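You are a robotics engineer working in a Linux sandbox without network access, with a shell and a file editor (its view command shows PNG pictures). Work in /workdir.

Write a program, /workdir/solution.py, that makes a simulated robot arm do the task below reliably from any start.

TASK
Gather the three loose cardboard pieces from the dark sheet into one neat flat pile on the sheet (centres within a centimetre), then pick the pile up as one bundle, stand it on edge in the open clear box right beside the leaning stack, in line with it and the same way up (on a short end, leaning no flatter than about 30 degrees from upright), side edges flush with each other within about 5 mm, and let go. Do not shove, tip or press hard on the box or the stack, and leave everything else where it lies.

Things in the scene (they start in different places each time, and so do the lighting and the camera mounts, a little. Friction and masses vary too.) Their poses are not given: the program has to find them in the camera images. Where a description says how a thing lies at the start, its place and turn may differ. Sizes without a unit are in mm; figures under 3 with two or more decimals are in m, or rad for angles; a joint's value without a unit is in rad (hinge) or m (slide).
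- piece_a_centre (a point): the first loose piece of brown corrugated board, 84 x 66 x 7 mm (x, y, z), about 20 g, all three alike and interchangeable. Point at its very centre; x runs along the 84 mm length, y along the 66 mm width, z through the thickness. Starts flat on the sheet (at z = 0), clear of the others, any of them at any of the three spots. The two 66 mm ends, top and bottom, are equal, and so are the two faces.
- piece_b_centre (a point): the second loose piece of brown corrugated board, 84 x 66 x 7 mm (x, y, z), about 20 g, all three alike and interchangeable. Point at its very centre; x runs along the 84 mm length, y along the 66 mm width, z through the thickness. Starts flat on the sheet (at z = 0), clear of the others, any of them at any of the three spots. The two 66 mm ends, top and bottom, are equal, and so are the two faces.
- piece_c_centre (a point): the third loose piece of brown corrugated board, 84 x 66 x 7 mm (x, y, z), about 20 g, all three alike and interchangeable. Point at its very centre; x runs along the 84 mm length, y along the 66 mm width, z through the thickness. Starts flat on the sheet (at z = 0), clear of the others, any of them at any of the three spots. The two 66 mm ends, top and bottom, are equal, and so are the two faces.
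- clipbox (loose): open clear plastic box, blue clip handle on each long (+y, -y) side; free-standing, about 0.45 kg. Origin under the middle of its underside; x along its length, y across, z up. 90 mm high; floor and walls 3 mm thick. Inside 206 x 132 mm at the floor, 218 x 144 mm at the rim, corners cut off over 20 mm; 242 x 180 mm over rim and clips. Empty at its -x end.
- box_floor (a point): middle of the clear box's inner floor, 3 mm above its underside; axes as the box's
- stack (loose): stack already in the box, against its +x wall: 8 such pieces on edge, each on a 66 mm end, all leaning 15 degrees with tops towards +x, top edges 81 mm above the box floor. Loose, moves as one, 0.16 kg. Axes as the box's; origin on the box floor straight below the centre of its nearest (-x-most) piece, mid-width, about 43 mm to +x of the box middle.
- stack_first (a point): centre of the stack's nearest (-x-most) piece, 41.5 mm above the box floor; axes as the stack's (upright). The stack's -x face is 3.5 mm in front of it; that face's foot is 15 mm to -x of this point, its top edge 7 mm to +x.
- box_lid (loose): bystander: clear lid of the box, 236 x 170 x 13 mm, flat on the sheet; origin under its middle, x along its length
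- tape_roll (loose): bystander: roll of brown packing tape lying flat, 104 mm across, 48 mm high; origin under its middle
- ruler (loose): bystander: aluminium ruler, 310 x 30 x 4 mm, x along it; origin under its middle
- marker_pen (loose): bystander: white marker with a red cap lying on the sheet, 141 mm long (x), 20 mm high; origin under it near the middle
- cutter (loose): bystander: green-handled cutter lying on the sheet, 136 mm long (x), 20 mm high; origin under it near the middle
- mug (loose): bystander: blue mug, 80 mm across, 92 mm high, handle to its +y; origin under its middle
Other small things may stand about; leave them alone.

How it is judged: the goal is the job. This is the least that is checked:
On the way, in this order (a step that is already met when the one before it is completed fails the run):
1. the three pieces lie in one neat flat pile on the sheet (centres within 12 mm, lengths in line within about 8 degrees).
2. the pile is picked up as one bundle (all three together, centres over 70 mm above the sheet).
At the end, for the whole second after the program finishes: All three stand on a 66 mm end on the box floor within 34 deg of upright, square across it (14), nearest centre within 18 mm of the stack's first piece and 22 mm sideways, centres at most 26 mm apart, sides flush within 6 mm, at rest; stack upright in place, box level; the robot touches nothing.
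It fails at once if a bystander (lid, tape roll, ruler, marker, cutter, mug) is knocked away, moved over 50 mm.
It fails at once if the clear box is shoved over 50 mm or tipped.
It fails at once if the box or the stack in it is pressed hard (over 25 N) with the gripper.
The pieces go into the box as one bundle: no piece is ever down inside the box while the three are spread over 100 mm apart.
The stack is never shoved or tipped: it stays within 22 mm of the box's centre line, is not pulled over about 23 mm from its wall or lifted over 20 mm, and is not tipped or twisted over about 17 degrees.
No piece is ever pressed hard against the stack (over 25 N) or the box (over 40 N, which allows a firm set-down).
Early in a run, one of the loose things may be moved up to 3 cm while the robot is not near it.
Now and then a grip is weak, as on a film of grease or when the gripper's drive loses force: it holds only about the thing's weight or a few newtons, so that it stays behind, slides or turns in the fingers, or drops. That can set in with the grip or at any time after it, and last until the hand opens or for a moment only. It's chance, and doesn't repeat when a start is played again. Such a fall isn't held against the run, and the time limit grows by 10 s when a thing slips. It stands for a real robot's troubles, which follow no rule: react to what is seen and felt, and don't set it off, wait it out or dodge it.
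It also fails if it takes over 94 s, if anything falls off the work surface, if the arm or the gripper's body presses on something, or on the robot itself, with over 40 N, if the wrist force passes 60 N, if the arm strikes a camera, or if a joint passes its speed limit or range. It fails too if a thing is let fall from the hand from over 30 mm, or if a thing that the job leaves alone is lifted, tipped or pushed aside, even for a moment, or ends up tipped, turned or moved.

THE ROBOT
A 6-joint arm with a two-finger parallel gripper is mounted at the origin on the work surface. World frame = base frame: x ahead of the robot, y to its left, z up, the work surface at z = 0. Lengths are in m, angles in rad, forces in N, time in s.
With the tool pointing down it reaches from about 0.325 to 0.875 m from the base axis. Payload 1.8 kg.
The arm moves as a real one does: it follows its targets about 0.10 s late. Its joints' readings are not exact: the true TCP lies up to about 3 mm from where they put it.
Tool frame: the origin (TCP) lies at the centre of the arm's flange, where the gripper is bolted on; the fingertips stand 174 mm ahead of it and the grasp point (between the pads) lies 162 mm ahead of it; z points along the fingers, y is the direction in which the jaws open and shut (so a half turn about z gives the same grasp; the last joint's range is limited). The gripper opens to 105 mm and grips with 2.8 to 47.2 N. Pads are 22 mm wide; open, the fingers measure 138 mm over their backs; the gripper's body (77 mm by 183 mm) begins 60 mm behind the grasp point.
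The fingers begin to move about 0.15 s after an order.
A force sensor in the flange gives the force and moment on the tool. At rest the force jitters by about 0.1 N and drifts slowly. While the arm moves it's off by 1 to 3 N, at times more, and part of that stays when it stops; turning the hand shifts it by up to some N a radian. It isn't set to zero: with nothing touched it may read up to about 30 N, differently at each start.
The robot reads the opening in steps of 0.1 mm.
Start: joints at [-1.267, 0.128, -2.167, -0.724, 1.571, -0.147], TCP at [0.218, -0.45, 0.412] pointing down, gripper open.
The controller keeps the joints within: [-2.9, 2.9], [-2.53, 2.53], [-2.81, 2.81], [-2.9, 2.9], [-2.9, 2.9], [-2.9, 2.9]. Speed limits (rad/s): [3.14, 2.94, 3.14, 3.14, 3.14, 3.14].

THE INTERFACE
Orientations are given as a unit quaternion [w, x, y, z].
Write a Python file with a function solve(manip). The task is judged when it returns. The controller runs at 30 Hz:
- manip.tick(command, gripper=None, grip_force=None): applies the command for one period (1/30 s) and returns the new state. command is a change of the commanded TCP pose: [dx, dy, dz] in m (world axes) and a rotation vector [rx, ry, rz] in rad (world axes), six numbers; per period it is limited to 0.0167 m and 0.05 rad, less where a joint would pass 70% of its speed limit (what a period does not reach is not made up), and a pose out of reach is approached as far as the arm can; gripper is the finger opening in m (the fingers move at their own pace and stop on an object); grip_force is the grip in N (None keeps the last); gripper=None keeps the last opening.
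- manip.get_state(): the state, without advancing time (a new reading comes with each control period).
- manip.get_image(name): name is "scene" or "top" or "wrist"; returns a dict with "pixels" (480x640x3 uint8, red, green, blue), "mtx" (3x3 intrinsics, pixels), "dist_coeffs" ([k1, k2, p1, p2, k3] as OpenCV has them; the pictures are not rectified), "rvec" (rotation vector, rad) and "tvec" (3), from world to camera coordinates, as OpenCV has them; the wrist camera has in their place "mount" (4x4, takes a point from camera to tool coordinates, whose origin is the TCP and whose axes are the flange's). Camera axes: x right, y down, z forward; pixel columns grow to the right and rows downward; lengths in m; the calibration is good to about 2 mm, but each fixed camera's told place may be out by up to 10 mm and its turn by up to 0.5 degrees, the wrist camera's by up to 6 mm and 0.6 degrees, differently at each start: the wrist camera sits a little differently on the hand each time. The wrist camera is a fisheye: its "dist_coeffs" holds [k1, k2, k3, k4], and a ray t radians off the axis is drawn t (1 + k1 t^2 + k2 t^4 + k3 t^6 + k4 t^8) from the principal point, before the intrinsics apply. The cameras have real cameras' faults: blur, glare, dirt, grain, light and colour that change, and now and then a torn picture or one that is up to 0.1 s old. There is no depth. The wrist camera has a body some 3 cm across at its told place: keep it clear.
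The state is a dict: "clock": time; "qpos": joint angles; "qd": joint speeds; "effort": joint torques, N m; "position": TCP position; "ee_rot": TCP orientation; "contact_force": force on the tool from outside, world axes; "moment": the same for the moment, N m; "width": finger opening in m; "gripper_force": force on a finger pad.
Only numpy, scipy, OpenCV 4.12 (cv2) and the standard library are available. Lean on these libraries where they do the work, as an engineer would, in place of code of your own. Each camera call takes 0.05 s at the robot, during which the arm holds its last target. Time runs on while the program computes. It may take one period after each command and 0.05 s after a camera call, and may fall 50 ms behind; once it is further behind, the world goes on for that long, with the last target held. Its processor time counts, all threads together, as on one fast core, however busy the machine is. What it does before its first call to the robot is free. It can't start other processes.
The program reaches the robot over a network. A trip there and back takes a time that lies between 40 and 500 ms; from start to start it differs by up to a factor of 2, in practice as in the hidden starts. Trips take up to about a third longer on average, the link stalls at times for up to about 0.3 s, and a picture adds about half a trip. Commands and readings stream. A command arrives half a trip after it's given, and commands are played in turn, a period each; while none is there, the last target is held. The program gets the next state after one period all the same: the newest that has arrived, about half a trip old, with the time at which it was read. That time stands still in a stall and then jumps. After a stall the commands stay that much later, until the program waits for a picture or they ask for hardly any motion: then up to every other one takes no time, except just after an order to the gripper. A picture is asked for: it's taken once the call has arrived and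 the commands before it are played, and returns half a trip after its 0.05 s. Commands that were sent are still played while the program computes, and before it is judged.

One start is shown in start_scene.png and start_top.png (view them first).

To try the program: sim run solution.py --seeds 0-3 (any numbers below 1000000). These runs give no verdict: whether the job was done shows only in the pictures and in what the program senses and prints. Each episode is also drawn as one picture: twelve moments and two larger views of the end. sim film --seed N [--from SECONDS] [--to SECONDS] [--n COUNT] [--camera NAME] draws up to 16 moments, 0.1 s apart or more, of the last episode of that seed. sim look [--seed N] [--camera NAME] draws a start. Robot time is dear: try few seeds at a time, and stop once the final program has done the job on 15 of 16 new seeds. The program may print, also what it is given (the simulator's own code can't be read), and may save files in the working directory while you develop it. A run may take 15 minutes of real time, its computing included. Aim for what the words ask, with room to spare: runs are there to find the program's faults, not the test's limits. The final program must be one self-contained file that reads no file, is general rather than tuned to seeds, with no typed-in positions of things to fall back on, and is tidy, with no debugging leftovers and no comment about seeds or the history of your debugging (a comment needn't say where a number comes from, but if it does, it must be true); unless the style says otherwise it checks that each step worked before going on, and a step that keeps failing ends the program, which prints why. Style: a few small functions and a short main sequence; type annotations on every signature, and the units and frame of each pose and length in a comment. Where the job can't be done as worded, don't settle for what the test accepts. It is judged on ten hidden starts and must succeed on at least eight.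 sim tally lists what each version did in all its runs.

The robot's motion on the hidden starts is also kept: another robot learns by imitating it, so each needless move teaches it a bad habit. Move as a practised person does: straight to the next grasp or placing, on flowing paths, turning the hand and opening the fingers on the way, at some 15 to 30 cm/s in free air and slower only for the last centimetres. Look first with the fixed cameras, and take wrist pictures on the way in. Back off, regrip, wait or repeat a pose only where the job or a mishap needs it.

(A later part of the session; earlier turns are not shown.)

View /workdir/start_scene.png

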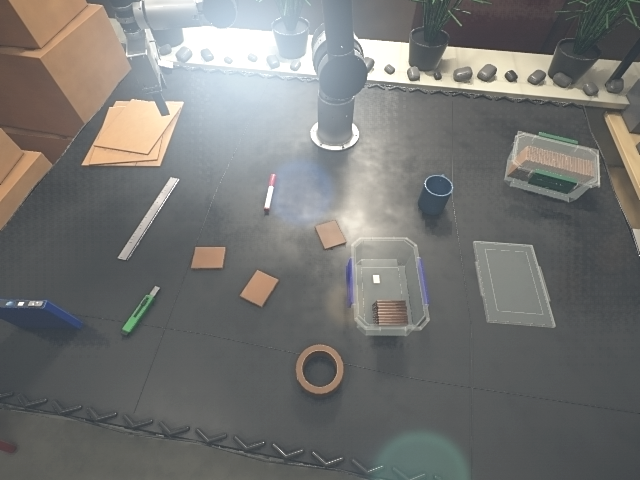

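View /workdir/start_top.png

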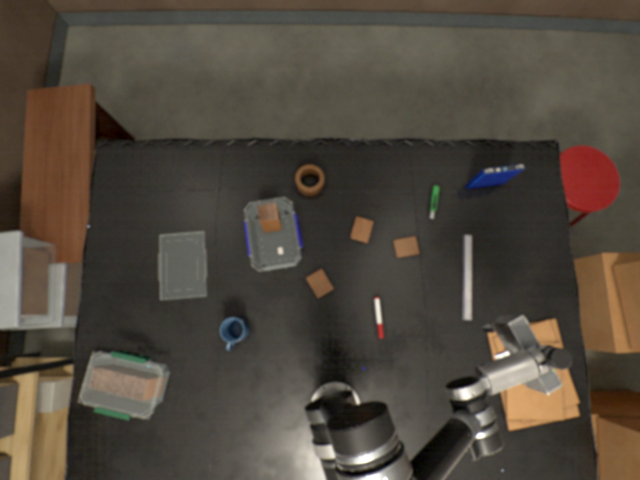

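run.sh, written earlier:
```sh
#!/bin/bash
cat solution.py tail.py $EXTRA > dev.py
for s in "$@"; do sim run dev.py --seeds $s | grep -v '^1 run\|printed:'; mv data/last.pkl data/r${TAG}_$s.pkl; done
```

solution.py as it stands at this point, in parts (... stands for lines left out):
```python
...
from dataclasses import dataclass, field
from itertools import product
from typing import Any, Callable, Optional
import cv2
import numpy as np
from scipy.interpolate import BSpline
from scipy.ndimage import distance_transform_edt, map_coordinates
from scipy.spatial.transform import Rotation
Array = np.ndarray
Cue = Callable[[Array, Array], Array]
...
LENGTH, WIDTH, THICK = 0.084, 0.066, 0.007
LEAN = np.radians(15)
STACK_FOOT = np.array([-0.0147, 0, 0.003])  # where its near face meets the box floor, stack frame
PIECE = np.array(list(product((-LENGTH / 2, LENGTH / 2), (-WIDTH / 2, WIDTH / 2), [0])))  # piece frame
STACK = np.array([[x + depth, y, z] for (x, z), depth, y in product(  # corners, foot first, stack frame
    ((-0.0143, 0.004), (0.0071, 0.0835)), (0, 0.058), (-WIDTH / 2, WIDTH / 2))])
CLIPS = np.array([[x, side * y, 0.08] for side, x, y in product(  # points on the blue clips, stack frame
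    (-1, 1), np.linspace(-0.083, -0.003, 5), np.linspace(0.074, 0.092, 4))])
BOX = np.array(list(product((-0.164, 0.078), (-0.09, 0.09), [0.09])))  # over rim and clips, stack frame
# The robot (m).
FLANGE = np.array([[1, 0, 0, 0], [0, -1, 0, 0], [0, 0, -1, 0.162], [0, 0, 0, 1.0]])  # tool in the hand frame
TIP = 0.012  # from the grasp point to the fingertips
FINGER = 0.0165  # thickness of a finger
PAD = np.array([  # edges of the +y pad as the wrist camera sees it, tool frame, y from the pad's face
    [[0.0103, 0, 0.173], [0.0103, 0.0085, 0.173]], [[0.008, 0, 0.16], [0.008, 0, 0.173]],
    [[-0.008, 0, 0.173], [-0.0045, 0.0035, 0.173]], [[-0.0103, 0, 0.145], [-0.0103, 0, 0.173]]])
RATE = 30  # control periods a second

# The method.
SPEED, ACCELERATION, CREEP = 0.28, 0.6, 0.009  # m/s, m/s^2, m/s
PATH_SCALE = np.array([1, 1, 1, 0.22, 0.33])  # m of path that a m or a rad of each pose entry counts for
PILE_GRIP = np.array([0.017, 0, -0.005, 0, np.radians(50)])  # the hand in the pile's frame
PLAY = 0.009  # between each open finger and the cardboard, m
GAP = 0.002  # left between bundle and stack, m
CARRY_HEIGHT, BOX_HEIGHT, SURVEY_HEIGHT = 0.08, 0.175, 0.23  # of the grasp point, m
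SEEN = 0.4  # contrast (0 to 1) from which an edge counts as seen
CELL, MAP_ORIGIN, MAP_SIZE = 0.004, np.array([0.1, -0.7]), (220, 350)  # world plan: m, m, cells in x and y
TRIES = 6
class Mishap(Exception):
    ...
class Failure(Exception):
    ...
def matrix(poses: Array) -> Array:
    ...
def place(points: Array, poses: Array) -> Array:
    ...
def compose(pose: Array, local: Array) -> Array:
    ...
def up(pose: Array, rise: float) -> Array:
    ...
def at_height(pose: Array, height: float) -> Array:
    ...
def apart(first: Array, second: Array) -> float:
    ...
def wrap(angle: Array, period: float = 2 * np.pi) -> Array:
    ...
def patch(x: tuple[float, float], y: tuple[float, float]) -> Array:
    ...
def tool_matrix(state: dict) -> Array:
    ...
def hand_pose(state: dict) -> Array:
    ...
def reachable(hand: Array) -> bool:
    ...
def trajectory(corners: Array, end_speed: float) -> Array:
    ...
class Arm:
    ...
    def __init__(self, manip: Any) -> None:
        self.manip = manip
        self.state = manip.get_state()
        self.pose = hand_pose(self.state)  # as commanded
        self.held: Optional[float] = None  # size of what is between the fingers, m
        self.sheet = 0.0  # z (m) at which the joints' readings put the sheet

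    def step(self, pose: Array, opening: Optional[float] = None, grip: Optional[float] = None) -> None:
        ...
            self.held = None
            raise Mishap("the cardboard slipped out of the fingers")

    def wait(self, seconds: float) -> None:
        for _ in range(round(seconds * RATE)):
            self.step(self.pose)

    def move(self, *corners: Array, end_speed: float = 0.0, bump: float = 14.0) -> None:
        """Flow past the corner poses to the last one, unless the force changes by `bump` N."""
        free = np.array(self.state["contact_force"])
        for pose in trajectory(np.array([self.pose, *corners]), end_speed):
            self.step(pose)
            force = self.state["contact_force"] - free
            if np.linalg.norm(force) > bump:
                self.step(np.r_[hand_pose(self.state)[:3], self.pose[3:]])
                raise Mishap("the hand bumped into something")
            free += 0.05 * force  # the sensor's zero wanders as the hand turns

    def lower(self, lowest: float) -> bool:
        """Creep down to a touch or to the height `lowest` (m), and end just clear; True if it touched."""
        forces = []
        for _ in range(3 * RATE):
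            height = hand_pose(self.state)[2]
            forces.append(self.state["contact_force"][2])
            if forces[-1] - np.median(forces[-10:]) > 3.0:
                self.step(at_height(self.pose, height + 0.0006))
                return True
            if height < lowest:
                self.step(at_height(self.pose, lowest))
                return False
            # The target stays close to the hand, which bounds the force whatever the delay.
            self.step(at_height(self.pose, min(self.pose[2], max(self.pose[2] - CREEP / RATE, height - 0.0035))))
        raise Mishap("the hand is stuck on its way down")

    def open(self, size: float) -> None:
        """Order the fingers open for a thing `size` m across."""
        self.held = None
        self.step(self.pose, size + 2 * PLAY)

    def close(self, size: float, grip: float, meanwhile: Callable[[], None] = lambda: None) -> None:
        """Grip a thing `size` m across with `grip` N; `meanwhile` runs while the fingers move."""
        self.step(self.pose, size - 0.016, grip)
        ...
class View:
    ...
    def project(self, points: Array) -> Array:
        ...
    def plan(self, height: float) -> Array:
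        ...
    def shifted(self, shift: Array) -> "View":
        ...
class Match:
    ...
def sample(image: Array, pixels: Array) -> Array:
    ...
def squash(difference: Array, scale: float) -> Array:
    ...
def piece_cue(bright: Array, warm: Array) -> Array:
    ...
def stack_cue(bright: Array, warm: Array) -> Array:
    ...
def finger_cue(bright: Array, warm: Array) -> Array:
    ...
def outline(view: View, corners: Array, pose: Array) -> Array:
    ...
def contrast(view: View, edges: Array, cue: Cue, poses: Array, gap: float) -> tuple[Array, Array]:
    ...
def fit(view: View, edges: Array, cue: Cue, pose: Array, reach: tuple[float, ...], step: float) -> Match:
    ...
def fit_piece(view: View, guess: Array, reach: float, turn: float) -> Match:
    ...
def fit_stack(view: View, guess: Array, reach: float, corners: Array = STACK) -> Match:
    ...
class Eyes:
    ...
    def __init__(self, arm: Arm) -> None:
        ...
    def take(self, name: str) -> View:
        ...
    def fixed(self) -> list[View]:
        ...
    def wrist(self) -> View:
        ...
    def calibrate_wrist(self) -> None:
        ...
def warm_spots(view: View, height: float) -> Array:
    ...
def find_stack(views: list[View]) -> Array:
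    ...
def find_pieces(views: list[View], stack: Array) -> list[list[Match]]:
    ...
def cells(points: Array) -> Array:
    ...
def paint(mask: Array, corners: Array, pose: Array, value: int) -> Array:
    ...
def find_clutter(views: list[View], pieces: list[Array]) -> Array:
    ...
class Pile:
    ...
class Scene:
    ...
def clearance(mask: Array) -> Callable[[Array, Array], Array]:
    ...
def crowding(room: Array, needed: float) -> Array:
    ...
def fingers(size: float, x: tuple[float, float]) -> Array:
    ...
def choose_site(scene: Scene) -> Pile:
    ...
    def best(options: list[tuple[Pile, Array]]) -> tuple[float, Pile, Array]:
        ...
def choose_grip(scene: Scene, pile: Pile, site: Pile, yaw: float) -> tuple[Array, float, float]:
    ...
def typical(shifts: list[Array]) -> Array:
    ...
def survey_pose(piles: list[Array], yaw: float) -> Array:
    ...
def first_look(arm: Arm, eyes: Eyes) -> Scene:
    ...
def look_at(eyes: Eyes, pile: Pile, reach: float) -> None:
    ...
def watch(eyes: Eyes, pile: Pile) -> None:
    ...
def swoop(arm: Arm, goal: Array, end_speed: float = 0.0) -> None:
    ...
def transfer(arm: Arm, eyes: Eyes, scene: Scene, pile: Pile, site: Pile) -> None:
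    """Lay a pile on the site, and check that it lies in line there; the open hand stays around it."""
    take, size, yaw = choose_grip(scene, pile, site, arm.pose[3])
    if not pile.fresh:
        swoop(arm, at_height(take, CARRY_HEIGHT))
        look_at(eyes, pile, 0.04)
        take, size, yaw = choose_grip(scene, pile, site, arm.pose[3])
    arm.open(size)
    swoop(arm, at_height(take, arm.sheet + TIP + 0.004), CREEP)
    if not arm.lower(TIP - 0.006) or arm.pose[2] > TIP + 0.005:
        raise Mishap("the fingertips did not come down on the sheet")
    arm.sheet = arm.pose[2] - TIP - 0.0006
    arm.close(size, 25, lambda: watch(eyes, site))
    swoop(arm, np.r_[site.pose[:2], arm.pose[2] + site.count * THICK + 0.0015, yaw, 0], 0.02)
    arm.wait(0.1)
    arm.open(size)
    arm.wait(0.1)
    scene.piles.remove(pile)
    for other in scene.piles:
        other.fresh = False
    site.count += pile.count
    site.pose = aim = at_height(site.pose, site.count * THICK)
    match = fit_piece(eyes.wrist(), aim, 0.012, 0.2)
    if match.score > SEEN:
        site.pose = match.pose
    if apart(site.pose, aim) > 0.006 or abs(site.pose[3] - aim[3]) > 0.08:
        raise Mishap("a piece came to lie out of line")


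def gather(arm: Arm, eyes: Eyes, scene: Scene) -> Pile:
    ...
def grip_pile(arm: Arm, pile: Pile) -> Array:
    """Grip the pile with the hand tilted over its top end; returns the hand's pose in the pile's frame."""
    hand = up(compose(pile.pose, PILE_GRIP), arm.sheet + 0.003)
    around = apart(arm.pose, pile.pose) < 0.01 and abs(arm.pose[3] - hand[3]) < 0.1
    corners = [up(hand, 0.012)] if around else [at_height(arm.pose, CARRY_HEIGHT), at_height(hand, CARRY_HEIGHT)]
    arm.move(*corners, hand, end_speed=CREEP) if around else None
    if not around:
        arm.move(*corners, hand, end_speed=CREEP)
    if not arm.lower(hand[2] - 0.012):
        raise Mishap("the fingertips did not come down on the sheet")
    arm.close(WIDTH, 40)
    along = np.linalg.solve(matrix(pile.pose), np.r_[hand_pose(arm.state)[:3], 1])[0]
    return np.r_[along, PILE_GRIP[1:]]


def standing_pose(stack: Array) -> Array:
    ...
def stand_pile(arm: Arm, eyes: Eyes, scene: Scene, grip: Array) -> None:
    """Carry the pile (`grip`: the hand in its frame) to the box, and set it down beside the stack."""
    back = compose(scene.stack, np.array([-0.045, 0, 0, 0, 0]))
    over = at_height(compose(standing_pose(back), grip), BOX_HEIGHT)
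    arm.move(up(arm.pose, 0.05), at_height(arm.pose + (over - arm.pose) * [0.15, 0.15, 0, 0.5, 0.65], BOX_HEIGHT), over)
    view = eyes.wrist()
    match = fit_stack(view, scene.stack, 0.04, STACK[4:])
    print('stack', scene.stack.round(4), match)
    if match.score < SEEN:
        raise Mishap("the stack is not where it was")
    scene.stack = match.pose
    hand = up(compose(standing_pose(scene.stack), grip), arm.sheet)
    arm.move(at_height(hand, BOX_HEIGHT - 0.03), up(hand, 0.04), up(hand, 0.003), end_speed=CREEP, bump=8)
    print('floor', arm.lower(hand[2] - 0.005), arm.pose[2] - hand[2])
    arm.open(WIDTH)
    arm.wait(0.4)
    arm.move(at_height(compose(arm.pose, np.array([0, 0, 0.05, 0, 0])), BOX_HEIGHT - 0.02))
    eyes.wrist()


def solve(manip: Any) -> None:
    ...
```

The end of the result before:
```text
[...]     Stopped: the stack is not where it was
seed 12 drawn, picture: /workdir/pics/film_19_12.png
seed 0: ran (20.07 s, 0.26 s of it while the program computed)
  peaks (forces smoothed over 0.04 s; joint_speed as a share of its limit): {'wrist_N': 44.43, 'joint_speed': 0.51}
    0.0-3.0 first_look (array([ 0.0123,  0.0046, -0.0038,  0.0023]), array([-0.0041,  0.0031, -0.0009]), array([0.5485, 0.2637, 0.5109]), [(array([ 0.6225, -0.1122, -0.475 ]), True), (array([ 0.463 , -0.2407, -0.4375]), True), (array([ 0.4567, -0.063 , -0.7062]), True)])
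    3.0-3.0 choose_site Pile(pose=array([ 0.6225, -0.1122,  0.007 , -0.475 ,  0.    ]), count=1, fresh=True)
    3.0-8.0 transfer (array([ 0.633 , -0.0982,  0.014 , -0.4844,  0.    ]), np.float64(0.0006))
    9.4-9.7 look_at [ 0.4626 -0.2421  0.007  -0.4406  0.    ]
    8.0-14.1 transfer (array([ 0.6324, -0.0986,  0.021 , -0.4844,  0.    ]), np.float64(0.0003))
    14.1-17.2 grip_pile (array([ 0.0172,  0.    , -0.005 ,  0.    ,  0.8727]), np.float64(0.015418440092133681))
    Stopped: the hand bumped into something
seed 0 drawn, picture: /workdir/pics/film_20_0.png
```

```bash
cd /workdir; cat > show.py <<'E'
import pickle,sys,cv2,numpy as np
from solution import hand_pose
np.set_printoptions(precision=1,suppress=True,linewidth=200)
log,ims=pickle.load(open(f'data/r{sys.argv[1]}.pkl','rb'))
if len(sys.argv)>2:
    F0=None
    for c,g,f,s in log:
        if float(sys.argv[2])<s['clock']<float(sys.argv[3]):
            if F0 is None:F0=s['contact_force']
            print('%.2f'%s['clock'],c[:3]*1e3,hand_pose(s)*[1e3,1e3,1e3,57.3,57.3],s['contact_force']-F0,round(s['width']*1e3,1),round(s['gripper_force'],1),g or '')
P=[cv2.putText(i[1]['pixels'][...,::-1].copy(),i[0]+' %.1f'%i[2]['clock'],(5,20),0,.7,(0,0,255),2) for i in ims if i[0]=='wrist'][1:][-12:]
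while len(P)%3:P.append(0*P[0])
cv2.imwrite('m.png',np.vstack([np.hstack(P[i:i+3]) for i in range(0,len(P),3)]))
E
python show.py _12 3.5 5.6; cp m.png m2.png; python show.py _0 16 20.2
```

View /workdir/m2.png

View /workdir/pics/film_20_0.png

```text
3.52 [-0.2 -4.  -4.9] [ 489.4 -167.4  203.8  -34.9   -0.9] [0. 0. 0.] 84.1 0.0 
3.56 [-0.2 -4.  -4.9] [ 489.2 -171.3  199.   -36.6   -0.8] [ 0.2  0.1 -0. ] 84.1 0.0 
3.59 [-0.2 -4.  -5. ] [ 489.  -175.4  194.   -38.3   -0.8] [-0.1 -0.2 -0.6] 84.1 0.0 
3.62 [-0.2 -4.  -5. ] [ 488.7 -179.4  189.   -40.    -0.8] [ 0.1 -1.1 -1.1] 84.1 0.0 
3.66 [-0.2 -3.9 -5.1] [ 488.5 -183.4  183.8  -41.8   -0.7] [ 0.3 -0.9 -0.4] 84.1 0.0 
3.69 [-0.2 -3.9 -5.1] [ 488.2 -187.5  178.7  -43.5   -0.7] [ 1.  -1.1 -0.7] 84.1 0.0 
3.73 [-0.2 -3.9 -5.2] [ 488.  -191.5  173.5  -45.3   -0.7] [-0.2 -0.9 -0.8] 84.1 0.0 
3.75 [-0.2 -3.9 -5.2] [ 487.8 -194.5  169.7  -46.6   -0.7] [-0.3  0.1 -0.9] 84.1 0.0 
3.79 [-0.2 -3.9 -5.3] [ 487.6 -199.5  163.3  -48.8   -0.7] [-1.3 -0.9 -0.7] 84.1 0.0 
3.83 [-0.2 -3.8 -5.3] [ 487.4 -203.5  158.1  -50.5   -0.7] [-1.   0.2 -1.1] 84.1 0.0 
3.86 [-0.2 -3.8 -5.4] [ 487.1 -207.4  152.9  -52.2   -0.7] [-0.2  0.2 -1.2] 84.1 0.0 
3.89 [-0.2 -3.8 -5.5] [ 486.7 -211.2  147.5  -54.    -0.6] [-0.6  0.1 -1.2] 84.1 0.0 
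3.92 [-0.2 -3.8 -5.6] [ 486.2 -214.9  142.   -55.7   -0.6] [-0.5  1.1 -1.1] 84.1 0.0 
3.95 [-0.2 -3.7 -5.6] [ 485.8 -217.6  137.7  -56.9   -0.5] [ 0.3  0.9 -0.2] 84.1 0.0 
3.99 [-0.2 -3.7 -5.7] [ 484.8 -222.   130.3  -59.    -0.4] [1.1 1.1 0.3] 84.1 0.0 
4.03 [-0.2 -3.6 -5.9] [ 483.9 -225.4  124.3  -60.7   -0.4] [ 0.3  1.1 -0.1] 84.1 0.0 
4.06 [-0.2 -3.6 -6. ] [ 482.9 -228.6  118.   -62.4   -0.3] [-0.3  1.4 -0.2] 84.1 0.0 
4.09 [-0.2 -3.5 -6.1] [ 481.8 -231.8  111.7  -64.    -0.1] [-1.3  1.7 -0.7] 84.1 0.0 
4.12 [-0.2 -3.5 -6.3] [ 481.2 -235.1  105.6  -65.6   -0.1] [-0.4  1.3 -1.1] 84.1 0.0 
4.16 [-0.2 -3.4 -6.4] [ 480.9 -238.7   99.7  -67.2   -0.1] [-0.5  0.7 -0.8] 84.1 0.0 
4.19 [-0.2 -3.1 -6.2] [ 480.7 -242.3   93.8  -68.8   -0.1] [-0.6  0.9 -0.7] 84.1 0.0 
4.22 [-0.2 -2.7 -5.9] [ 480.6 -245.9   87.8  -70.4   -0.1] [-0.8  0.8 -0.7] 84.1 0.0 
4.26 [-0.1 -2.4 -5.6] [ 480.5 -249.4   81.6  -71.9   -0.1] [-0.3  1.6 -1.1] 84.1 0.0 
4.28 [-0.1 -2.1 -5.3] [ 480.4 -251.9   76.9  -73.    -0.1] [-1.3  1.1 -0.7] 84.1 0.0 
4.33 [-0.1 -1.7 -5. ] [ 480.  -255.7   69.   -74.6   -0.1] [-0.1  1.7 -1.3] 84.1 0.0 
4.36 [-0.1 -1.4 -4.6] [ 479.7 -258.3   62.7  -75.8   -0. ] [ 0.1  0.8 -1.6] 84.1 0.0 
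4.39 [-0.1 -1.1 -4.1] [ 479.4 -260.7   56.7  -76.9    0. ] [ 0.3  1.2 -1.1] 84.1 0.0 
4.42 [-0.1 -0.9 -3.7] [ 479.1 -262.7   51.   -77.8    0.1] [-0.3  0.7 -1.3] 84.1 0.0 
4.46 [-0.  -0.6 -3.2] [ 478.8 -264.4   45.7  -78.6    0.1] [-0.7  1.5 -0.7] 84.1 0.0 
4.49 [-0.  -0.5 -2.7] [ 478.6 -265.8   40.8  -79.2    0.1] [-0.6  0.5 -0.8] 84.1 0.0 
4.53 [-0.  -0.3 -2.2] [ 478.4 -267.    36.4  -79.8    0.1] [-0.1  0.3 -0.7] 84.1 0.0 
4.55 [-0.  -0.2 -1.9] [ 478.3 -267.7   33.5  -80.1    0.1] [-0.3  0.7 -1. ] 84.1 0.0 
4.59 [-0.  -0.1 -1.5] [ 478.1 -268.5   29.2  -80.5    0.2] [-0.5  0.7 -1.1] 84.1 0.0 
4.62 [-0.  -0.1 -1.3] [ 478.  -269.1   26.4  -80.7    0.2] [-0.5  1.2 -1.4] 84.1 0.0 
4.66 [-0.  -0.1 -1.1] [ 478.  -269.7   24.2  -80.9    0.2] [-0.3  0.8 -1.3] 84.1 0.0 
4.69 [-0.  -0.  -0.9] [ 478.  -270.4   22.6  -81.1    0.1] [-0.   1.2 -0.4] 84.1 0.0 
4.72 [-0.  -0.  -0.7] [ 478.  -271.    21.4  -81.2    0.1] [-0.5  0.6 -1.2] 84.1 0.0 
4.76 [-0.  -0.  -0.6] [ 478.  -271.6   20.5  -81.3    0. ] [-0.1  1.4 -0.7] 84.1 0.0 
4.79 [-0.  -0.  -0.5] [ 478.1 -272.2   19.9  -81.4   -0. ] [-0.3  1.1 -0.6] 84.1 0.0 
4.83 [-0.  -0.  -0.4] [ 478.2 -272.7   19.4  -81.4   -0. ] [-0.1  0.1 -0.1] 84.1 0.0 
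4.86 [-0.  -0.  -0.4] [ 478.1 -273.2   19.1  -81.5   -0.1] [-0.8  0.6 -0.6] 84.1 0.0 
4.89 [ 0.   0.  -0.3] [ 478.1 -273.6   18.7  -81.5   -0.1] [-0.4  1.1 -0.9] 84.1 0.0 
4.92 [ 0.   0.  -0.3] [ 478.1 -273.8   18.4  -81.6   -0.1] [-0.3  1.1 -0.5] 84.1 0.0 
4.95 [ 0.   0.  -0.3] [ 478.  -274.    18.2  -81.6   -0.2] [-0.5  1.2 -0.3] 84.1 0.0 
4.99 [ 0.   0.  -0.3] [ 478.  -274.2   17.8  -81.6   -0.2] [-0.3  0.9 -0.5] 84.1 0.0 
5.03 [ 0.   0.  -0.3] [ 477.9 -274.3   17.4  -81.6   -0.2] [-0.4  1.1 -0.6] 84.1 0.0 
5.06 [ 0.   0.  -0.3] [ 477.9 -274.4   17.1  -81.6   -0.2] [-0.3  1.3 -0.8] 84.1 0.0 
5.08 [ 0.   0.  -0.3] [ 477.8 -274.4   16.9  -81.6   -0.2] [-0.2  0.7 -1. ] 84.1 0.0 
5.12 [ 0.   0.  -0.3] [ 477.8 -274.5   16.4  -81.6   -0.2] [-0.3  0.6 -0.8] 84.1 0.0 
5.16 [ 0.   0.  -0.3] [ 477.7 -274.5   16.   -81.6   -0.1] [-0.1  1.2 -0.3] 84.1 0.0 
5.19 [ 0.   0.  -0.3] [ 477.6 -274.6   15.6  -81.6   -0.2] [-0.7  0.8 -0.7] 84.1 0.0 
5.22 [ 0.   0.  -0.3] [ 477.5 -274.6   15.3  -81.6   -0.2] [-0.4  0.9 -0.6] 84.1 0.0 
5.26 [ 0.   0.  -0.3] [ 477.5 -274.6   14.9  -81.6   -0.2] [ 0.1  1.  -0.5] 84.1 0.0 
5.29 [ 0.   0.  -0.3] [ 477.4 -274.6   14.5  -81.7   -0.2] [-0.1  1.1 -0.3] 84.1 0.0 
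5.33 [ 0.   0.  -0.3] [ 477.4 -274.6   14.1  -81.7   -0.1] [-0.4  1.  -0.7] 84.1 0.0 
5.36 [ 0.   0.  -0.3] [ 477.4 -274.6   13.8  -81.7   -0.1] [-0.1  1.1 -0.6] 84.1 0.0 
5.38 [ 0.   0.  -0.3] [ 477.4 -274.6   13.5  -81.7   -0.1] [-0.5  1.1 -0.5] 84.1 0.0 
5.42 [ 0.   0.  -0.3] [ 477.3 -274.6   13.1  -81.7   -0.1] [-0.3  0.9 -0.8] 84.1 0.0 
5.46 [ 0.   0.  -0.3] [ 477.3 -274.6   12.8  -81.7   -0.1] [-0.4  0.8 -0.6] 84.1 0.0 
5.49 [ 0.   0.  -0.3] [ 477.3 -274.6   12.5  -81.7   -0.1] [-0.8  0.6 -0.5] 84.1 0.0 
5.53 [ 0.   0.  -0.3] [ 477.4 -274.6   12.3  -81.6   -0.2] [-6.5  4.2  8.3] 83.9 4.6 
5.55 [0.  0.  2.9] [ 477.4 -274.7   12.3  -81.6   -0.2] [-11.8   7.3  14.3] 83.9 7.3 
5.59 [0. 0. 0.] [ 477.5 -274.7   12.2  -81.6   -0.2] [-17.7  10.8  21.9] 83.9 11.2 0.05
16.01 [ 0.   0.  -0.3] [ 648.6 -105.1   19.9  -27.6   49.7] [0. 0. 0.] 84.1 0.0 
16.03 [ 0.   0.  -0.3] [ 648.5 -105.4   19.8  -27.7   49.7] [ 0.5 -0.4 -0.1] 84.1 0.0 
16.07 [ 0.   0.  -0.3] [ 648.3 -105.9   19.6  -27.7   49.7] [ 0.2 -0.3 -0. ] 84.1 0.0 
16.11 [ 0.   0.  -0.3] [ 648.2 -106.2   19.4  -27.7   49.8] [ 0.1 -0.3 -0.4] 84.1 0.0 
16.14 [ 0.   0.  -0.3] [ 648.1 -106.4   19.1  -27.7   49.8] [ 0.4 -0.1 -0.2] 84.1 0.0 
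16.18 [ 0.   0.  -0.3] [ 648.  -106.5   18.9  -27.7   49.8] [ 0.1 -0.3 -0.1] 84.1 0.0 
16.21 [ 0.   0.  -0.3] [ 647.8 -106.6   18.5  -27.8   49.8] [ 0.1 -0.5 -0.4] 84.1 0.0 
16.24 [ 0.   0.  -0.3] [ 647.7 -106.7   18.2  -27.8   49.9] [ 0.1 -0.5  0.1] 84.1 0.0 
16.27 [ 0.   0.  -0.3] [ 647.5 -106.7   17.8  -27.8   49.9] [ 0.3 -0.4  0.1] 84.1 0.0 
16.31 [ 0.   0.  -0.3] [ 647.4 -106.7   17.5  -27.8   49.9] [ 0.  -0.9  0. ] 84.1 0.0 
16.34 [ 0.   0.  -0.3] [ 647.2 -106.7   17.1  -27.8   50. ] [ 0.2 -0.7 -0.1] 84.1 0.0 
16.38 [ 0.   0.  -0.3] [ 647.1 -106.7   16.8  -27.8   50. ] [-0.3 -0.8 -0.2] 84.1 0.0 
16.40 [ 0.   0.  -0.3] [ 647.  -106.7   16.5  -27.8   50. ] [-0.3 -0.8 -0.2] 84.1 0.0 
16.40 [ 0.   0.  -0.3] [ 647.  -106.7   16.5  -27.8   50. ] [-0.3 -0.8 -0.2] 84.1 0.0 
16.40 [ 0.   0.  -0.3] [ 647.  -106.7   16.5  -27.8   50. ] [-0.3 -0.8 -0.2] 84.1 0.0 
16.51 [ 0.   0.  -0.3] [ 646.7 -106.6   15.6  -27.8   50.1] [ 0.5 -0.2 -0.3] 84.1 0.0 
16.54 [ 0.   0.  -0.3] [ 646.6 -106.5   15.3  -27.8   50.1] [ 0.5 -0.6 -0. ] 84.1 0.2 
16.57 [ 0.   0.  -0.3] [ 646.6 -106.5   15.3  -27.8   50.1] [ 1.1 -0.5  1.3] 84.1 0.7 
16.61 [ 0.   0.  -0.3] [ 646.6 -106.5   15.2  -27.9   50.1] [ 0.6 -0.1  2. ] 84.1 1.3 
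16.64 [ 0.   0.  -0.3] [ 646.7 -106.6   15.1  -27.9   50.1] [-1.9  0.6  3.7] 84.1 1.8 
16.68 [0.  0.  3.9] [ 646.7 -106.6   15.1  -27.9   50.1] [-2.4  0.7  5.3] 84.1 2.7 
16.71 [0. 0. 0.] [ 646.8 -106.6   15.   -27.9   50.1] [-3.5  1.3  7.6] 84.1 3.8 0.05
16.73 [0. 0. 0.] [ 646.8 -106.6   14.9  -27.9   50.1] [-3.9  1.5  9.4] 84.1 4.7 
16.77 [0. 0. 0.] [ 646.8 -106.6   14.9  -27.9   50.1] [-4.3  1.4 11.9] 84.1 6.1 
16.80 [0. 0. 0.] [ 646.8 -106.6   14.8  -27.9   50.1] [-4.5  1.5 13.3] 84.1 6.7 
16.84 [0. 0. 0.] [ 646.8 -106.6   14.8  -27.9   50.1] [-4.4  1.7 13.7] 84.1 7.1 
16.88 [0. 0. 0.] [ 646.8 -106.6   14.8  -27.9   50.1] [-4.6  1.8 13.8] 84.1 7.1 
16.91 [0. 0. 0.] [ 646.8 -106.6   14.8  -27.9   50.1] [-4.5  1.5 13.9] 84.1 7.0 
16.93 [0. 0. 0.] [ 646.8 -106.6   14.8  -27.9   50.1] [-4.5  1.5 14.1] 84.1 7.1 
16.98 [0. 0. 0.] [ 646.8 -106.6   14.8  -27.9   50.1] [-4.7  1.5 13.9] 84.1 7.1 
17.00 [0. 0. 0.] [ 646.6 -106.9   14.8  -27.9   50.1] [-8.9 -6.5 13.8] 82.6 6.9 
17.04 [0. 0. 0.] [ 646.4 -108.    14.7  -27.9   50.1] [ -8.5 -10.6  13.3] 77.7 6.5 
17.07 [0. 0. 0.] [ 646.3 -108.6   14.7  -28.    50. ] [-5.1 -9.5 11.5] 72.4 5.8 
17.10 [0. 0. 0.] [ 646.3 -108.9   14.7  -28.    50. ] [ -5.4 -10.3  11.6] 67.9 5.8 
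17.14 [0. 0. 0.] [ 646.2 -109.2   14.7  -28.    50.1] [-5.1 -7.4 11.5] 65.9 40.7 
17.18 [0. 0. 0.] [ 646.2 -109.2   14.7  -28.1   50.1] [-5.  -6.9 11.5] 65.9 41.1 
17.21 [0. 0. 0.] [ 646.2 -109.2   14.7  -28.1   50.1] [-4.8 -7.  11.3] 65.9 41.0 
17.24 [-0.   0.   0.6] [ 646.2 -109.2   14.7  -28.1   50.1] [-4.9 -7.1 11.6] 65.9 41.0 
17.27 [-0.   0.   0.8] [ 646.2 -109.2   14.7  -28.1   50.1] [-5.  -6.9 11.4] 65.9 41.0 
17.31 [-0.   0.   1.6] [ 646.2 -109.2   14.7  -28.1   50.1] [-5.3 -7.1 11.4] 65.9 41.0 
17.34 [-0.1  0.1  2.4] [ 646.2 -109.2   14.7  -28.1   50.1] [-4.9 -7.1 11.6] 65.9 41.0 
17.38 [-0.1  0.3  3.1] [ 646.2 -109.2   14.7  -28.1   50.1] [-4.9 -7.3 11.5] 65.9 41.0 
17.41 [-0.2  0.5  3.8] [ 646.2 -109.2   14.7  -28.1   50.1] [-4.8 -7.  11.3] 65.9 41.0 
17.44 [-0.4  0.8  4.5] [ 646.2 -109.2   14.7  -28.1   50.1] [-5.1 -7.2 11.5] 65.9 41.0 
17.48 [-0.6  1.1  5.1] [ 646.2 -109.2   14.7  -28.1   50.1] [-5.2 -6.7 11.5] 65.9 41.0 
17.51 [-0.8  1.5  5.7] [ 646.2 -109.2   14.7  -28.1   50.1] [-5.1 -7.5 11.6] 65.9 41.0 
17.54 [-1.   1.8  6.2] [ 646.2 -109.2   14.8  -28.    50. ] [-4.8 -7.1  8. ] 65.9 40.1 
17.57 [-1.2  2.2  6.6] [ 646.6 -108.9   15.5  -28.    50. ] [-0.2  0.1 -2.6] 65.9 39.8 
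17.61 [  0.5  -5.3 -34.6] [ 647.3 -109.    17.2  -27.9   49.9] [ 0.4  0.  -2.5] 65.9 39.8 
17.64 [0. 0. 0.] [ 647.6 -109.    19.9  -27.8   49.7] [ 1.6 -0.5 -2.3] 65.9 39.8 
17.68 [0. 0. 0.] [ 646.8 -108.8   23.4  -27.8   49.7] [ 0.3 -0.5 -2.4] 65.9 39.8 
17.71 [0. 0. 0.] [ 645.6 -108.7   27.5  -27.7   49.5] [-1.  -0.1 -2.4] 65.9 39.8 
17.74 [0. 0. 0.] [ 645.1 -109.3   32.1  -27.5   49.1] [-1.3 -1.3 -2. ] 65.9 39.8 
17.77 [0. 0. 0.] [ 645.5 -109.9   36.9  -27.2   48.4] [-1.4  0.5 -1. ] 65.9 39.8 
17.81 [0. 0. 0.] [ 647.2 -110.8   40.3  -26.9   47.6] [-0.2 -0.5  0.5] 65.9 39.8 
17.83 [0. 0. 0.] [ 648.5 -111.6   41.3  -26.8   47.1] [ 0.1 -0.1  0.1] 65.9 39.8 
17.88 [0. 0. 0.] [ 649.1 -112.2   40.8  -26.6   46.7] [ 0.4 -0.4 -0.6] 65.9 39.8 
17.91 [0. 0. 0.] [ 648.4 -112.3   39.4  -26.6   46.8] [-0.3 -0.3 -2.8] 65.9 39.8 
17.94 [0. 0. 0.] [ 647.8 -112.1   38.7  -26.6   46.8] [-0.3 -0.9 -0.7] 65.9 39.8 
17.98 [0. 0. 0.] [ 647.5 -111.6   38.   -26.6   46.9] [-0.6 -0.5 -1. ] 65.9 39.8 
18.01 [0. 0. 0.] [ 647.5 -111.    37.6  -26.5   46.9] [-0.1 -0.7 -0.7] 65.9 39.8 
18.04 [0. 0. 0.] [ 647.5 -110.3   37.2  -26.4   46.9] [ 0.2 -0.7 -1. ] 65.9 39.8 
18.07 [0. 0. 0.] [ 647.4 -109.6   36.8  -26.4   46.9] [ 0.1 -0.3 -0.8] 65.9 39.8 
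18.11 [0. 0. 0.] [ 647.3 -109.    36.4  -26.3   46.9] [-0.2 -0.6 -1.2] 65.9 39.8 
18.14 [0. 0. 0.] [ 647.2 -108.4   36.   -26.3   47. ] [-0.3 -0.9 -0.8] 65.9 39.8 
18.18 [0. 0. 0.] [ 647.1 -107.9   35.7  -26.2   47. ] [ 0.1 -0.7 -1.7] 65.9 39.8 
18.20 [0. 0. 0.] [ 647.1 -107.6   35.5  -26.2   47. ] [-0.5 -1.  -1.7] 65.9 39.8 
18.24 [0. 0. 0.] [ 647.  -107.2   35.2  -26.2   47. ] [-0.6 -1.3 -1.7] 65.9 39.8
```

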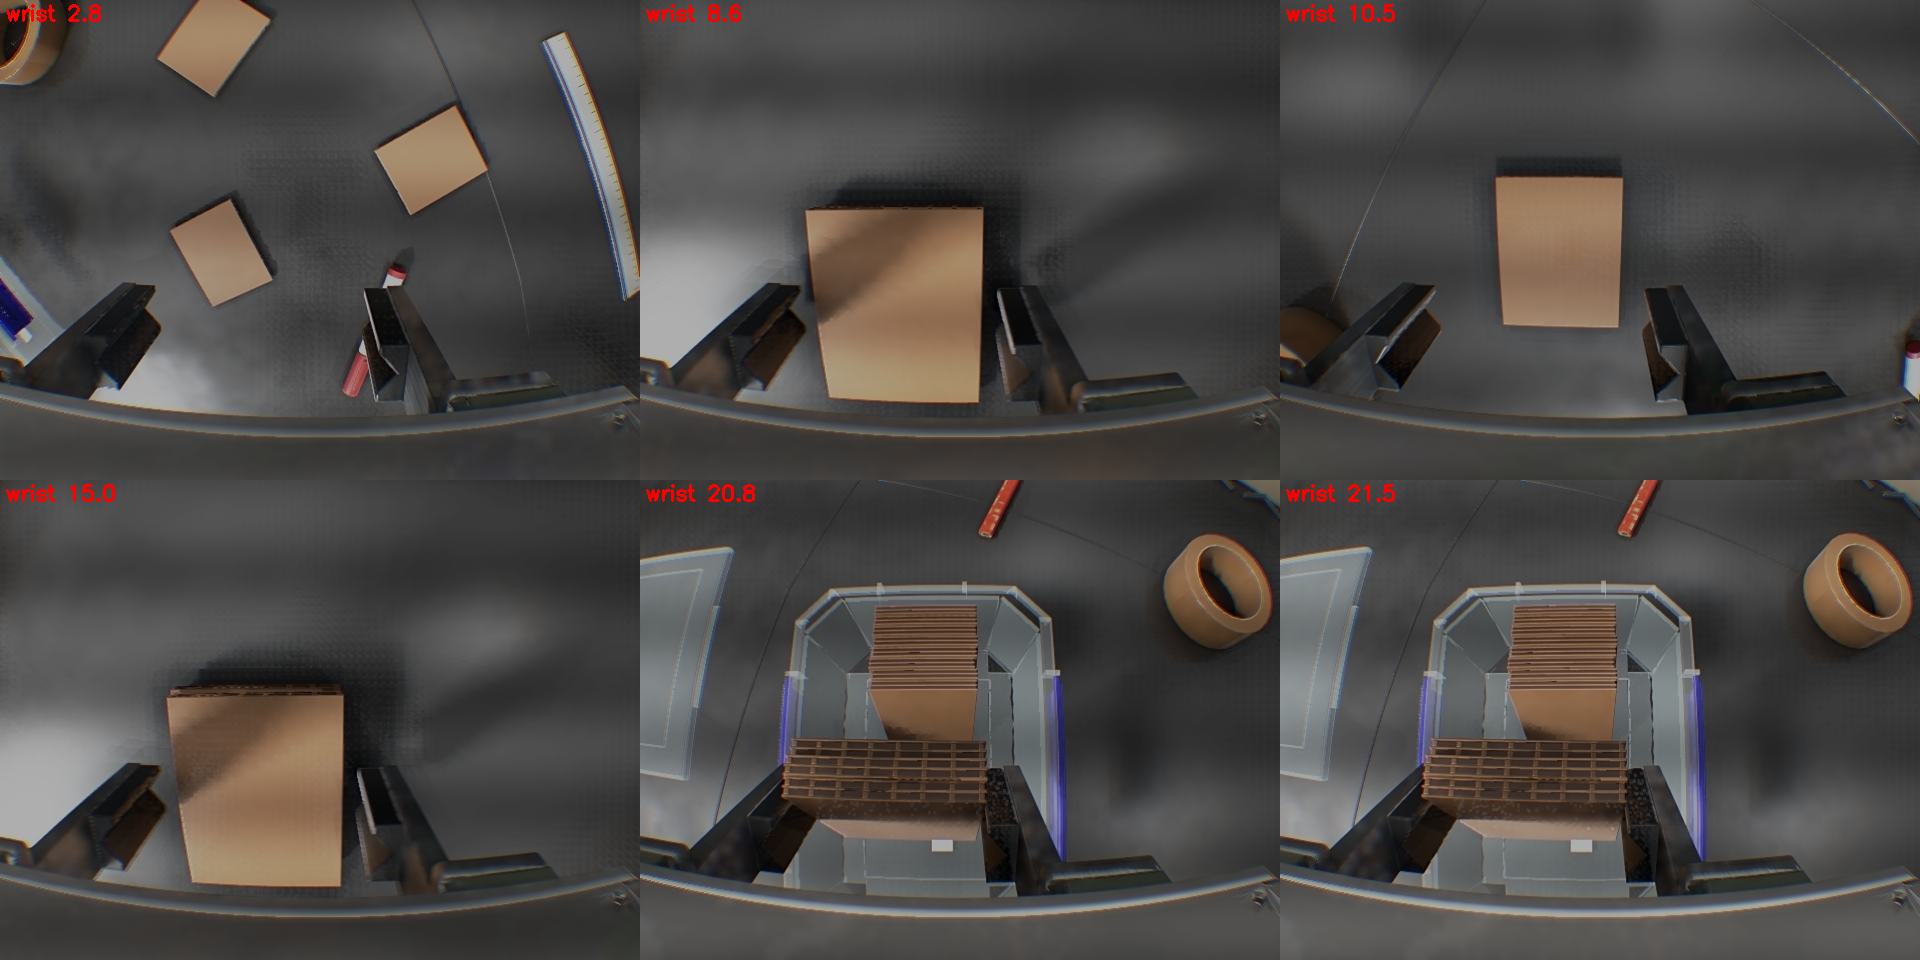

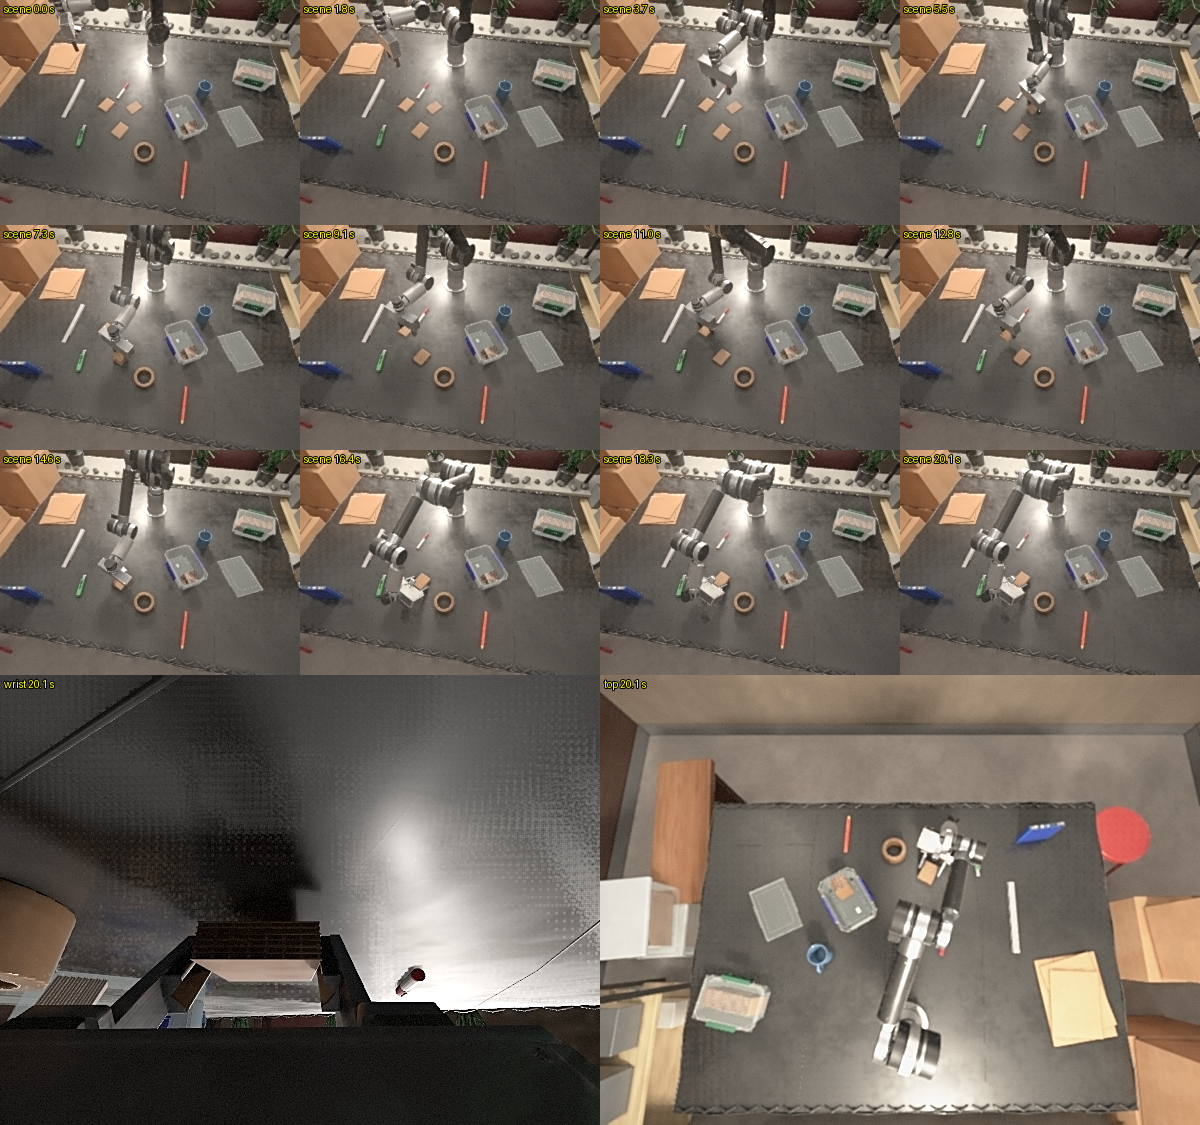

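```bash
cd /workdir; python - <<'E'
import re
s=open('solution.py').read()
def rep(a,b):
    global s
    assert s.count(a)==1,a
    s=s.replace(a,b)
a=s.index('    def move(self'); b=s.index('    def open(self')
s=s[:a]+'''    def move(self, *corners: Array, end_speed: float = 0.0, bump: float = 14.0) -> None:
        """Flow past the corner poses to the last one; back off if the force changes by `bump` N."""
        start, free = hand_pose(self.state), np.array(self.state["contact_force"])
        poses = trajectory(np.array([self.pose, *corners]), end_speed)
        for index, pose in enumerate(poses):
            self.step(pose)
            force = self.state["contact_force"] - free
            under_way = np.linalg.norm(hand_pose(self.state)[:3] - start[:3]) > 0.004
            if under_way and np.linalg.norm(force) > bump:
                for earlier in poses[:index][::-1][:10]:
                    self.step(earlier)
                raise Mishap("the hand bumped into something")
            free += force * (0.05 if under_way else 1)  # the sensor's zero wanders as the hand turns

    def lower(self, lowest: float, speed: float = CREEP) -> Optional[float]:
        """Creep down to the height `lowest` (m); on a touch, ease off and return the height of it."""
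        forces = []
        for _ in range(3 * RATE):
            height = hand_pose(self.state)[2]
            forces.append(self.state["contact_force"][2])
            if forces[-1] - np.median(forces[-12:]) > 2.5:
                self.step(at_height(self.pose, height + 0.0018))
                return height
            if height < lowest + LAG * speed:
                return None
            # The target stays close to the hand, which bounds the force whatever the delay.
            self.step(at_height(self.pose, min(self.pose[2], max(self.pose[2] - speed / RATE, height - 0.0035))))
        raise Mishap("the hand is stuck on its way down")

'''+s[b:]
rep('RATE = 30  # control periods a second','RATE = 30  # control periods a second\nLAG = 0.2  # from a command to the reading that shows it, s')
rep('0.28, 0.6, 0.009','0.28, 0.6, 0.008')
rep('        self.sheet = 0.0  # z (m) at which the joints\' readings put the sheet\n','        self.sheet = 0.0  # z (m) at which the joints\' readings put the sheet\n        self.sheet_felt = False\n')
a=s.index('    swoop(arm, at_height(take, arm.sheet'); b=s.index('    arm.wait(0.1)\n    arm.open(size)')
s=s[:a]+'''    if arm.sheet_felt:
        swoop(arm, at_height(take, arm.sheet + TIP + 0.003), CREEP)
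        touch = arm.lower(arm.sheet + TIP + 0.001)
    else:
        swoop(arm, at_height(take, TIP + 0.004), CREEP)
        touch = arm.lower(TIP - 0.006, 0.6 * CREEP)
    print('touch',touch)
    if touch is not None:
        if touch > TIP + 0.005:
            raise Mishap("a finger came down on something")
        arm.sheet, arm.sheet_felt = touch - TIP, True
    arm.close(size, 25, lambda: watch(eyes, site))
    print('closed at',hand_pose(arm.state)[2]-arm.sheet-TIP)
    swoop(arm, np.r_[site.pose[:2], hand_pose(arm.state)[2] + site.count * THICK + 0.0015, yaw, 0], 0.02)
'''+s[b:]
rep('''    arm.move(*corners, hand, end_speed=CREEP) if around else None
    if not around:
        arm.move(*corners, hand, end_speed=CREEP)
    if not arm.lower(hand[2] - 0.012):
        raise Mishap("the fingertips did not come down on the sheet")
    arm.close(WIDTH, 40)
''','''    arm.move(*corners, up(hand, 0.002), end_speed=CREEP)
    print('touch',arm.lower(hand[2]))
    arm.close(WIDTH, 40)
    print('closed at',hand_pose(arm.state)[2]-arm.sheet)
''')
rep('arm.sheet + 0.003)\n    around','arm.sheet)\n    around')
rep('[-0.045, 0, 0, 0, 0]','[-0.065, 0, 0, 0, 0]')
rep('0.04, STACK[4:])','0.04)')
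rep("arm.pose[2] - hand[2])","hand_pose(arm.state) - hand)")
open('solution.py','w').write(s)
E
./run.sh 0 1 2 3 4 5
```

```text
seed 0: ran (24.72 s, 0.24 s of it while the program computed)
  peaks (forces smoothed over 0.04 s; joint_speed as a share of its limit): {'wrist_N': 16.84, 'joint_speed': 0.51}
    0.0-3.0 first_look (array([ 0.0123,  0.0046, -0.0038,  0.0023]), array([-0.0041,  0.0031, -0.0009]), array([0.5485, 0.2637, 0.5109]), [(array([ 0.6225, -0.1122, -0.475 ]), True), (array([ 0.463 , -0.2407, -0.4375]), True), (array([ 0.4567, -0.063 , -0.7062]), True)])
    3.0-3.0 choose_site Pile(pose=array([ 0.6225, -0.1122,  0.007 , -0.475 ,  0.    ]), count=1, fresh=True)
    touch 0.01262252787577356
    closed at 0.0019464941904473454
    3.0-8.4 transfer (array([ 0.6333, -0.0977,  0.014 , -0.475 ,  0.    ]), np.float64(0.0006))
    9.8-10.1 look_at [ 0.4627 -0.2421  0.007  -0.4375  0.    ]
    touch None
    closed at 0.0004689034056183372
    8.4-14.1 transfer (array([ 0.634 , -0.0989,  0.021 , -0.475 ,  0.    ]), np.float64(0.0006))
    touch None
    closed at 0.015552279730465208
    14.1-16.7 grip_pile (array([ 0.0168,  0.    , -0.005 ,  0.    ,  0.8727]), np.float64(0.014800000000000016))
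    stack [0.5485 0.2637 0.     0.5109 0.    ] Match(pose=array([0.536 , 0.2657, 0.    , 0.5296, 0.    ]), score=0.4916731119155884, weakest=0.3167571425437927)
    floor 0.06675019180302227 [ 0.0005  0.0003  0.0021  0.0007 -0.0045]
seed 0 drawn, picture: /workdir/pics/film_21_0.png
seed 1: ran (25.27 s, 0.24 s of it while the program computed)
  peaks (forces smoothed over 0.04 s; joint_speed as a share of its limit): {'wrist_N': 12.43, 'joint_speed': 0.54}
    0.0-2.8 first_look (array([-0.0071, -0.0008,  0.0094, -0.0133]), array([-0.0037, -0.0021,  0.0003]), array([0.6354, 0.2547, 0.1745]), [(array([ 0.461 , -0.0402,  0.0437]), True), (array([ 0.4953, -0.3197, -1.3187]), True), (array([ 0.6458, -0.2312, -0.9562]), False)])
    2.8-2.8 choose_site Pile(pose=array([ 0.461 , -0.0402,  0.007 ,  0.0438,  0.    ]), count=1, fresh=True)
    touch 0.012287336615162125
    closed at 0.00026457851617800454
    2.8-9.0 transfer (array([ 0.461 , -0.0404,  0.014 ,  0.0438,  0.    ]), np.float64(0.0003))
    10.8-11.0 look_at [ 0.6468 -0.2337  0.007  -0.9531  0.    ]
    touch None
    closed at 0.0008379390190735858
    9.0-15.2 transfer (array([ 0.4607, -0.0409,  0.021 ,  0.0438,  0.    ]), np.float64(0.0003))
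    touch None
    closed at 0.016223710684114438
    15.2-17.7 grip_pile (array([ 0.0164,  0.    , -0.005 ,  0.    ,  0.8727]), np.float64(0.015600000000000013))
    stack [0.6354 0.2547 0.     0.1745 0.    ] Match(pose=array([0.6409, 0.2437, 0.    , 0.1558, 0.    ]), score=0.5179994106292725, weakest=0.42983779311180115)
    floor 0.06611251358549353 [ 0.0007 -0.0001  0.0022 -0.0003 -0.0041]
seed 1 drawn, picture: /workdir/pics/film_22_1.png
seed 2: ran (25.07 s, 0.26 s of it while the program computed)
  peaks (forces smoothed over 0.04 s; joint_speed as a share of its limit): {'wrist_N': 15.61, 'joint_speed': 0.57}
    0.0-2.9 first_look (array([ 0.0007, -0.01  , -0.0073, -0.001 ]), array([-0.005 ,  0.0021,  0.0013]), array([0.6015, 0.2457, 0.5359]), [(array([ 0.4627, -0.2262, -1.525 ]), True), (array([ 0.6115, -0.1332, -0.4875]), False), (array([ 0.442 , -0.0647, -0.3688]), True)])
    2.9-2.9 choose_site Pile(pose=array([ 0.442 , -0.0647,  0.007 , -0.3687,  0.    ]), count=1, fresh=True)
    touch 0.012472637282233967
    closed at 0.001433290008683752
    2.9-9.1 transfer (array([ 0.438 , -0.0646,  0.014 , -0.375 ,  0.    ]), np.float64(0.0005))
    10.3-10.6 look_at [ 0.6104 -0.1336  0.007  -0.5062  0.    ]
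    touch None
    closed at 0.0008572464288592874
    9.1-14.4 transfer (array([ 0.4378, -0.0655,  0.021 , -0.3875,  0.    ]), np.float64(0.0005))
    touch None
    closed at 0.016245747658351465
    14.4-16.9 grip_pile (array([ 0.0164,  0.    , -0.005 ,  0.    ,  0.8727]), np.float64(0.015600000000000013))
    stack [0.6015 0.2457 0.     0.5359 0.    ] Match(pose=array([0.59  , 0.2457, 0.    , 0.5734, 0.    ]), score=0.504904568195343, weakest=0.4533063769340515)
    floor 0.06351203408749198 [ 0.0005  0.0005 -0.0006  0.001  -0.0046]
seed 2 drawn, picture: /workdir/pics/film_23_2.png
seed 3: ran (7.65 s, 0.23 s of it while the program computed)
  peaks (forces smoothed over 0.04 s; joint_speed as a share of its limit): {'wrist_N': 12.19, 'joint_speed': 0.24}
    0.0-3.0 first_look (array([-0.0026,  0.0003, -0.0002,  0.0093]), array([-0.0005,  0.0015, -0.0022]), array([0.5735, 0.3504, 0.2241]), [(array([ 0.621, -0.097, -1.35 ]), True), (array([ 0.422 , -0.232 ,  1.5312]), True), (array([ 0.482 , -0.0627,  0.0187]), True)])
    3.0-3.0 choose_site Pile(pose=array([ 0.482 , -0.0627,  0.007 ,  0.0187,  0.    ]), count=1, fresh=True)
    touch 0.019183868339064075
    Stopped: a finger came down on something
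seed 3 drawn, picture: /workdir/pics/film_24_3.png
seed 4: ran (27.0 s, 0.26 s of it while the program computed)
  peaks (forces smoothed over 0.04 s; joint_speed as a share of its limit): {'wrist_N': 19.33, 'joint_speed': 0.3}
    0.0-2.8 first_look (array([ 0.0095,  0.0038,  0.0115, -0.0003]), array([0.0001, 0.0015, 0.0053]), array([0.5965, 0.2627, 0.5859]), [(array([ 0.3685, -0.3182, -1.3125]), False), (array([ 0.5182, -0.1715,  0.9312]), True), (array([ 0.6587, -0.2495, -0.0187]), False)])
    2.8-2.8 choose_site Pile(pose=array([ 0.5182, -0.1715,  0.007 ,  0.9313,  0.    ]), count=1, fresh=True)
    4.4-4.8 look_at [ 0.369  -0.317   0.007  -1.3281  0.    ]
    touch 0.01254074910045369
    closed at 0.0017912736974973753
    2.8-10.5 transfer (array([ 0.5086, -0.1567,  0.014 ,  0.9375,  0.    ]), np.float64(0.0005))
    12.1-12.4 look_at [ 0.6555 -0.2512  0.007  -0.0406  0.    ]
    touch None
    closed at 0.0016334908727153596
    10.5-16.4 transfer (array([ 0.5099, -0.1565,  0.021 ,  0.9406,  0.    ]), np.float64(0.0005))
    touch None
    closed at 0.01577641988111728
    16.4-18.9 grip_pile (array([ 0.0166,  0.    , -0.005 ,  0.    ,  0.8727]), np.float64(0.015600000000000013))
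    stack [0.5965 0.2627 0.     0.5859 0.    ] Match(pose=array([0.6013, 0.2667, 0.    , 0.5734, 0.    ]), score=0.6083272695541382, weakest=0.5226650238037109)
    floor 0.06498876399369391 [ 0.0004  0.0003  0.0006  0.0006 -0.0037]
seed 4 drawn, picture: /workdir/pics/film_25_4.png
seed 5: ran (26.45 s, 0.27 s of it while the program computed)
  peaks (forces smoothed over 0.04 s; joint_speed as a share of its limit): {'wrist_N': 16.98, 'joint_speed': 0.4}
    0.0-3.0 first_look (array([ 0.0005,  0.0053,  0.005 , -0.0008]), array([0.0035, 0.0027, 0.0028]), array([0.5775, 0.3834, 0.2741]), [(array([ 0.5418, -0.0517,  1.125 ]), True), (array([ 0.4553, -0.001 , -1.5375]), True), (array([ 0.476 , -0.278 , -0.3813]), True)])
    3.0-3.0 choose_site Pile(pose=array([ 0.4553, -0.001 ,  0.007 , -1.5375,  0.    ]), count=1, fresh=True)
    touch 0.012390387950107079
    closed at 0.00022252431876804146
    3.0-9.1 transfer (array([ 0.4558, -0.0016,  0.014 , -1.5437,  0.    ]), np.float64(0.0004))
    11.0-11.3 look_at [ 0.4771 -0.2792  0.007  -0.3844  0.    ]
    touch None
    closed at 0.0008460778384020706
    9.1-15.7 transfer (array([ 0.4568, -0.0021,  0.021 , -1.55  ,  0.    ]), np.float64(0.0004))
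    touch None
    closed at 0.015694878341060942
    15.7-18.2 grip_pile (array([ 0.0168,  0.    , -0.005 ,  0.    ,  0.8727]), np.float64(0.015600000000000013))
    stack [0.5775 0.3834 0.     0.2741 0.    ] Match(pose=array([0.5753, 0.3864, 0.    , 0.2741, 0.    ]), score=0.5618605017662048, weakest=0.5176482796669006)
    floor 0.06756132570711618 [ 0.0008  0.0001  0.0031 -0.0003 -0.0049]
seed 5 drawn, picture: /workdir/pics/film_26_5.png
```

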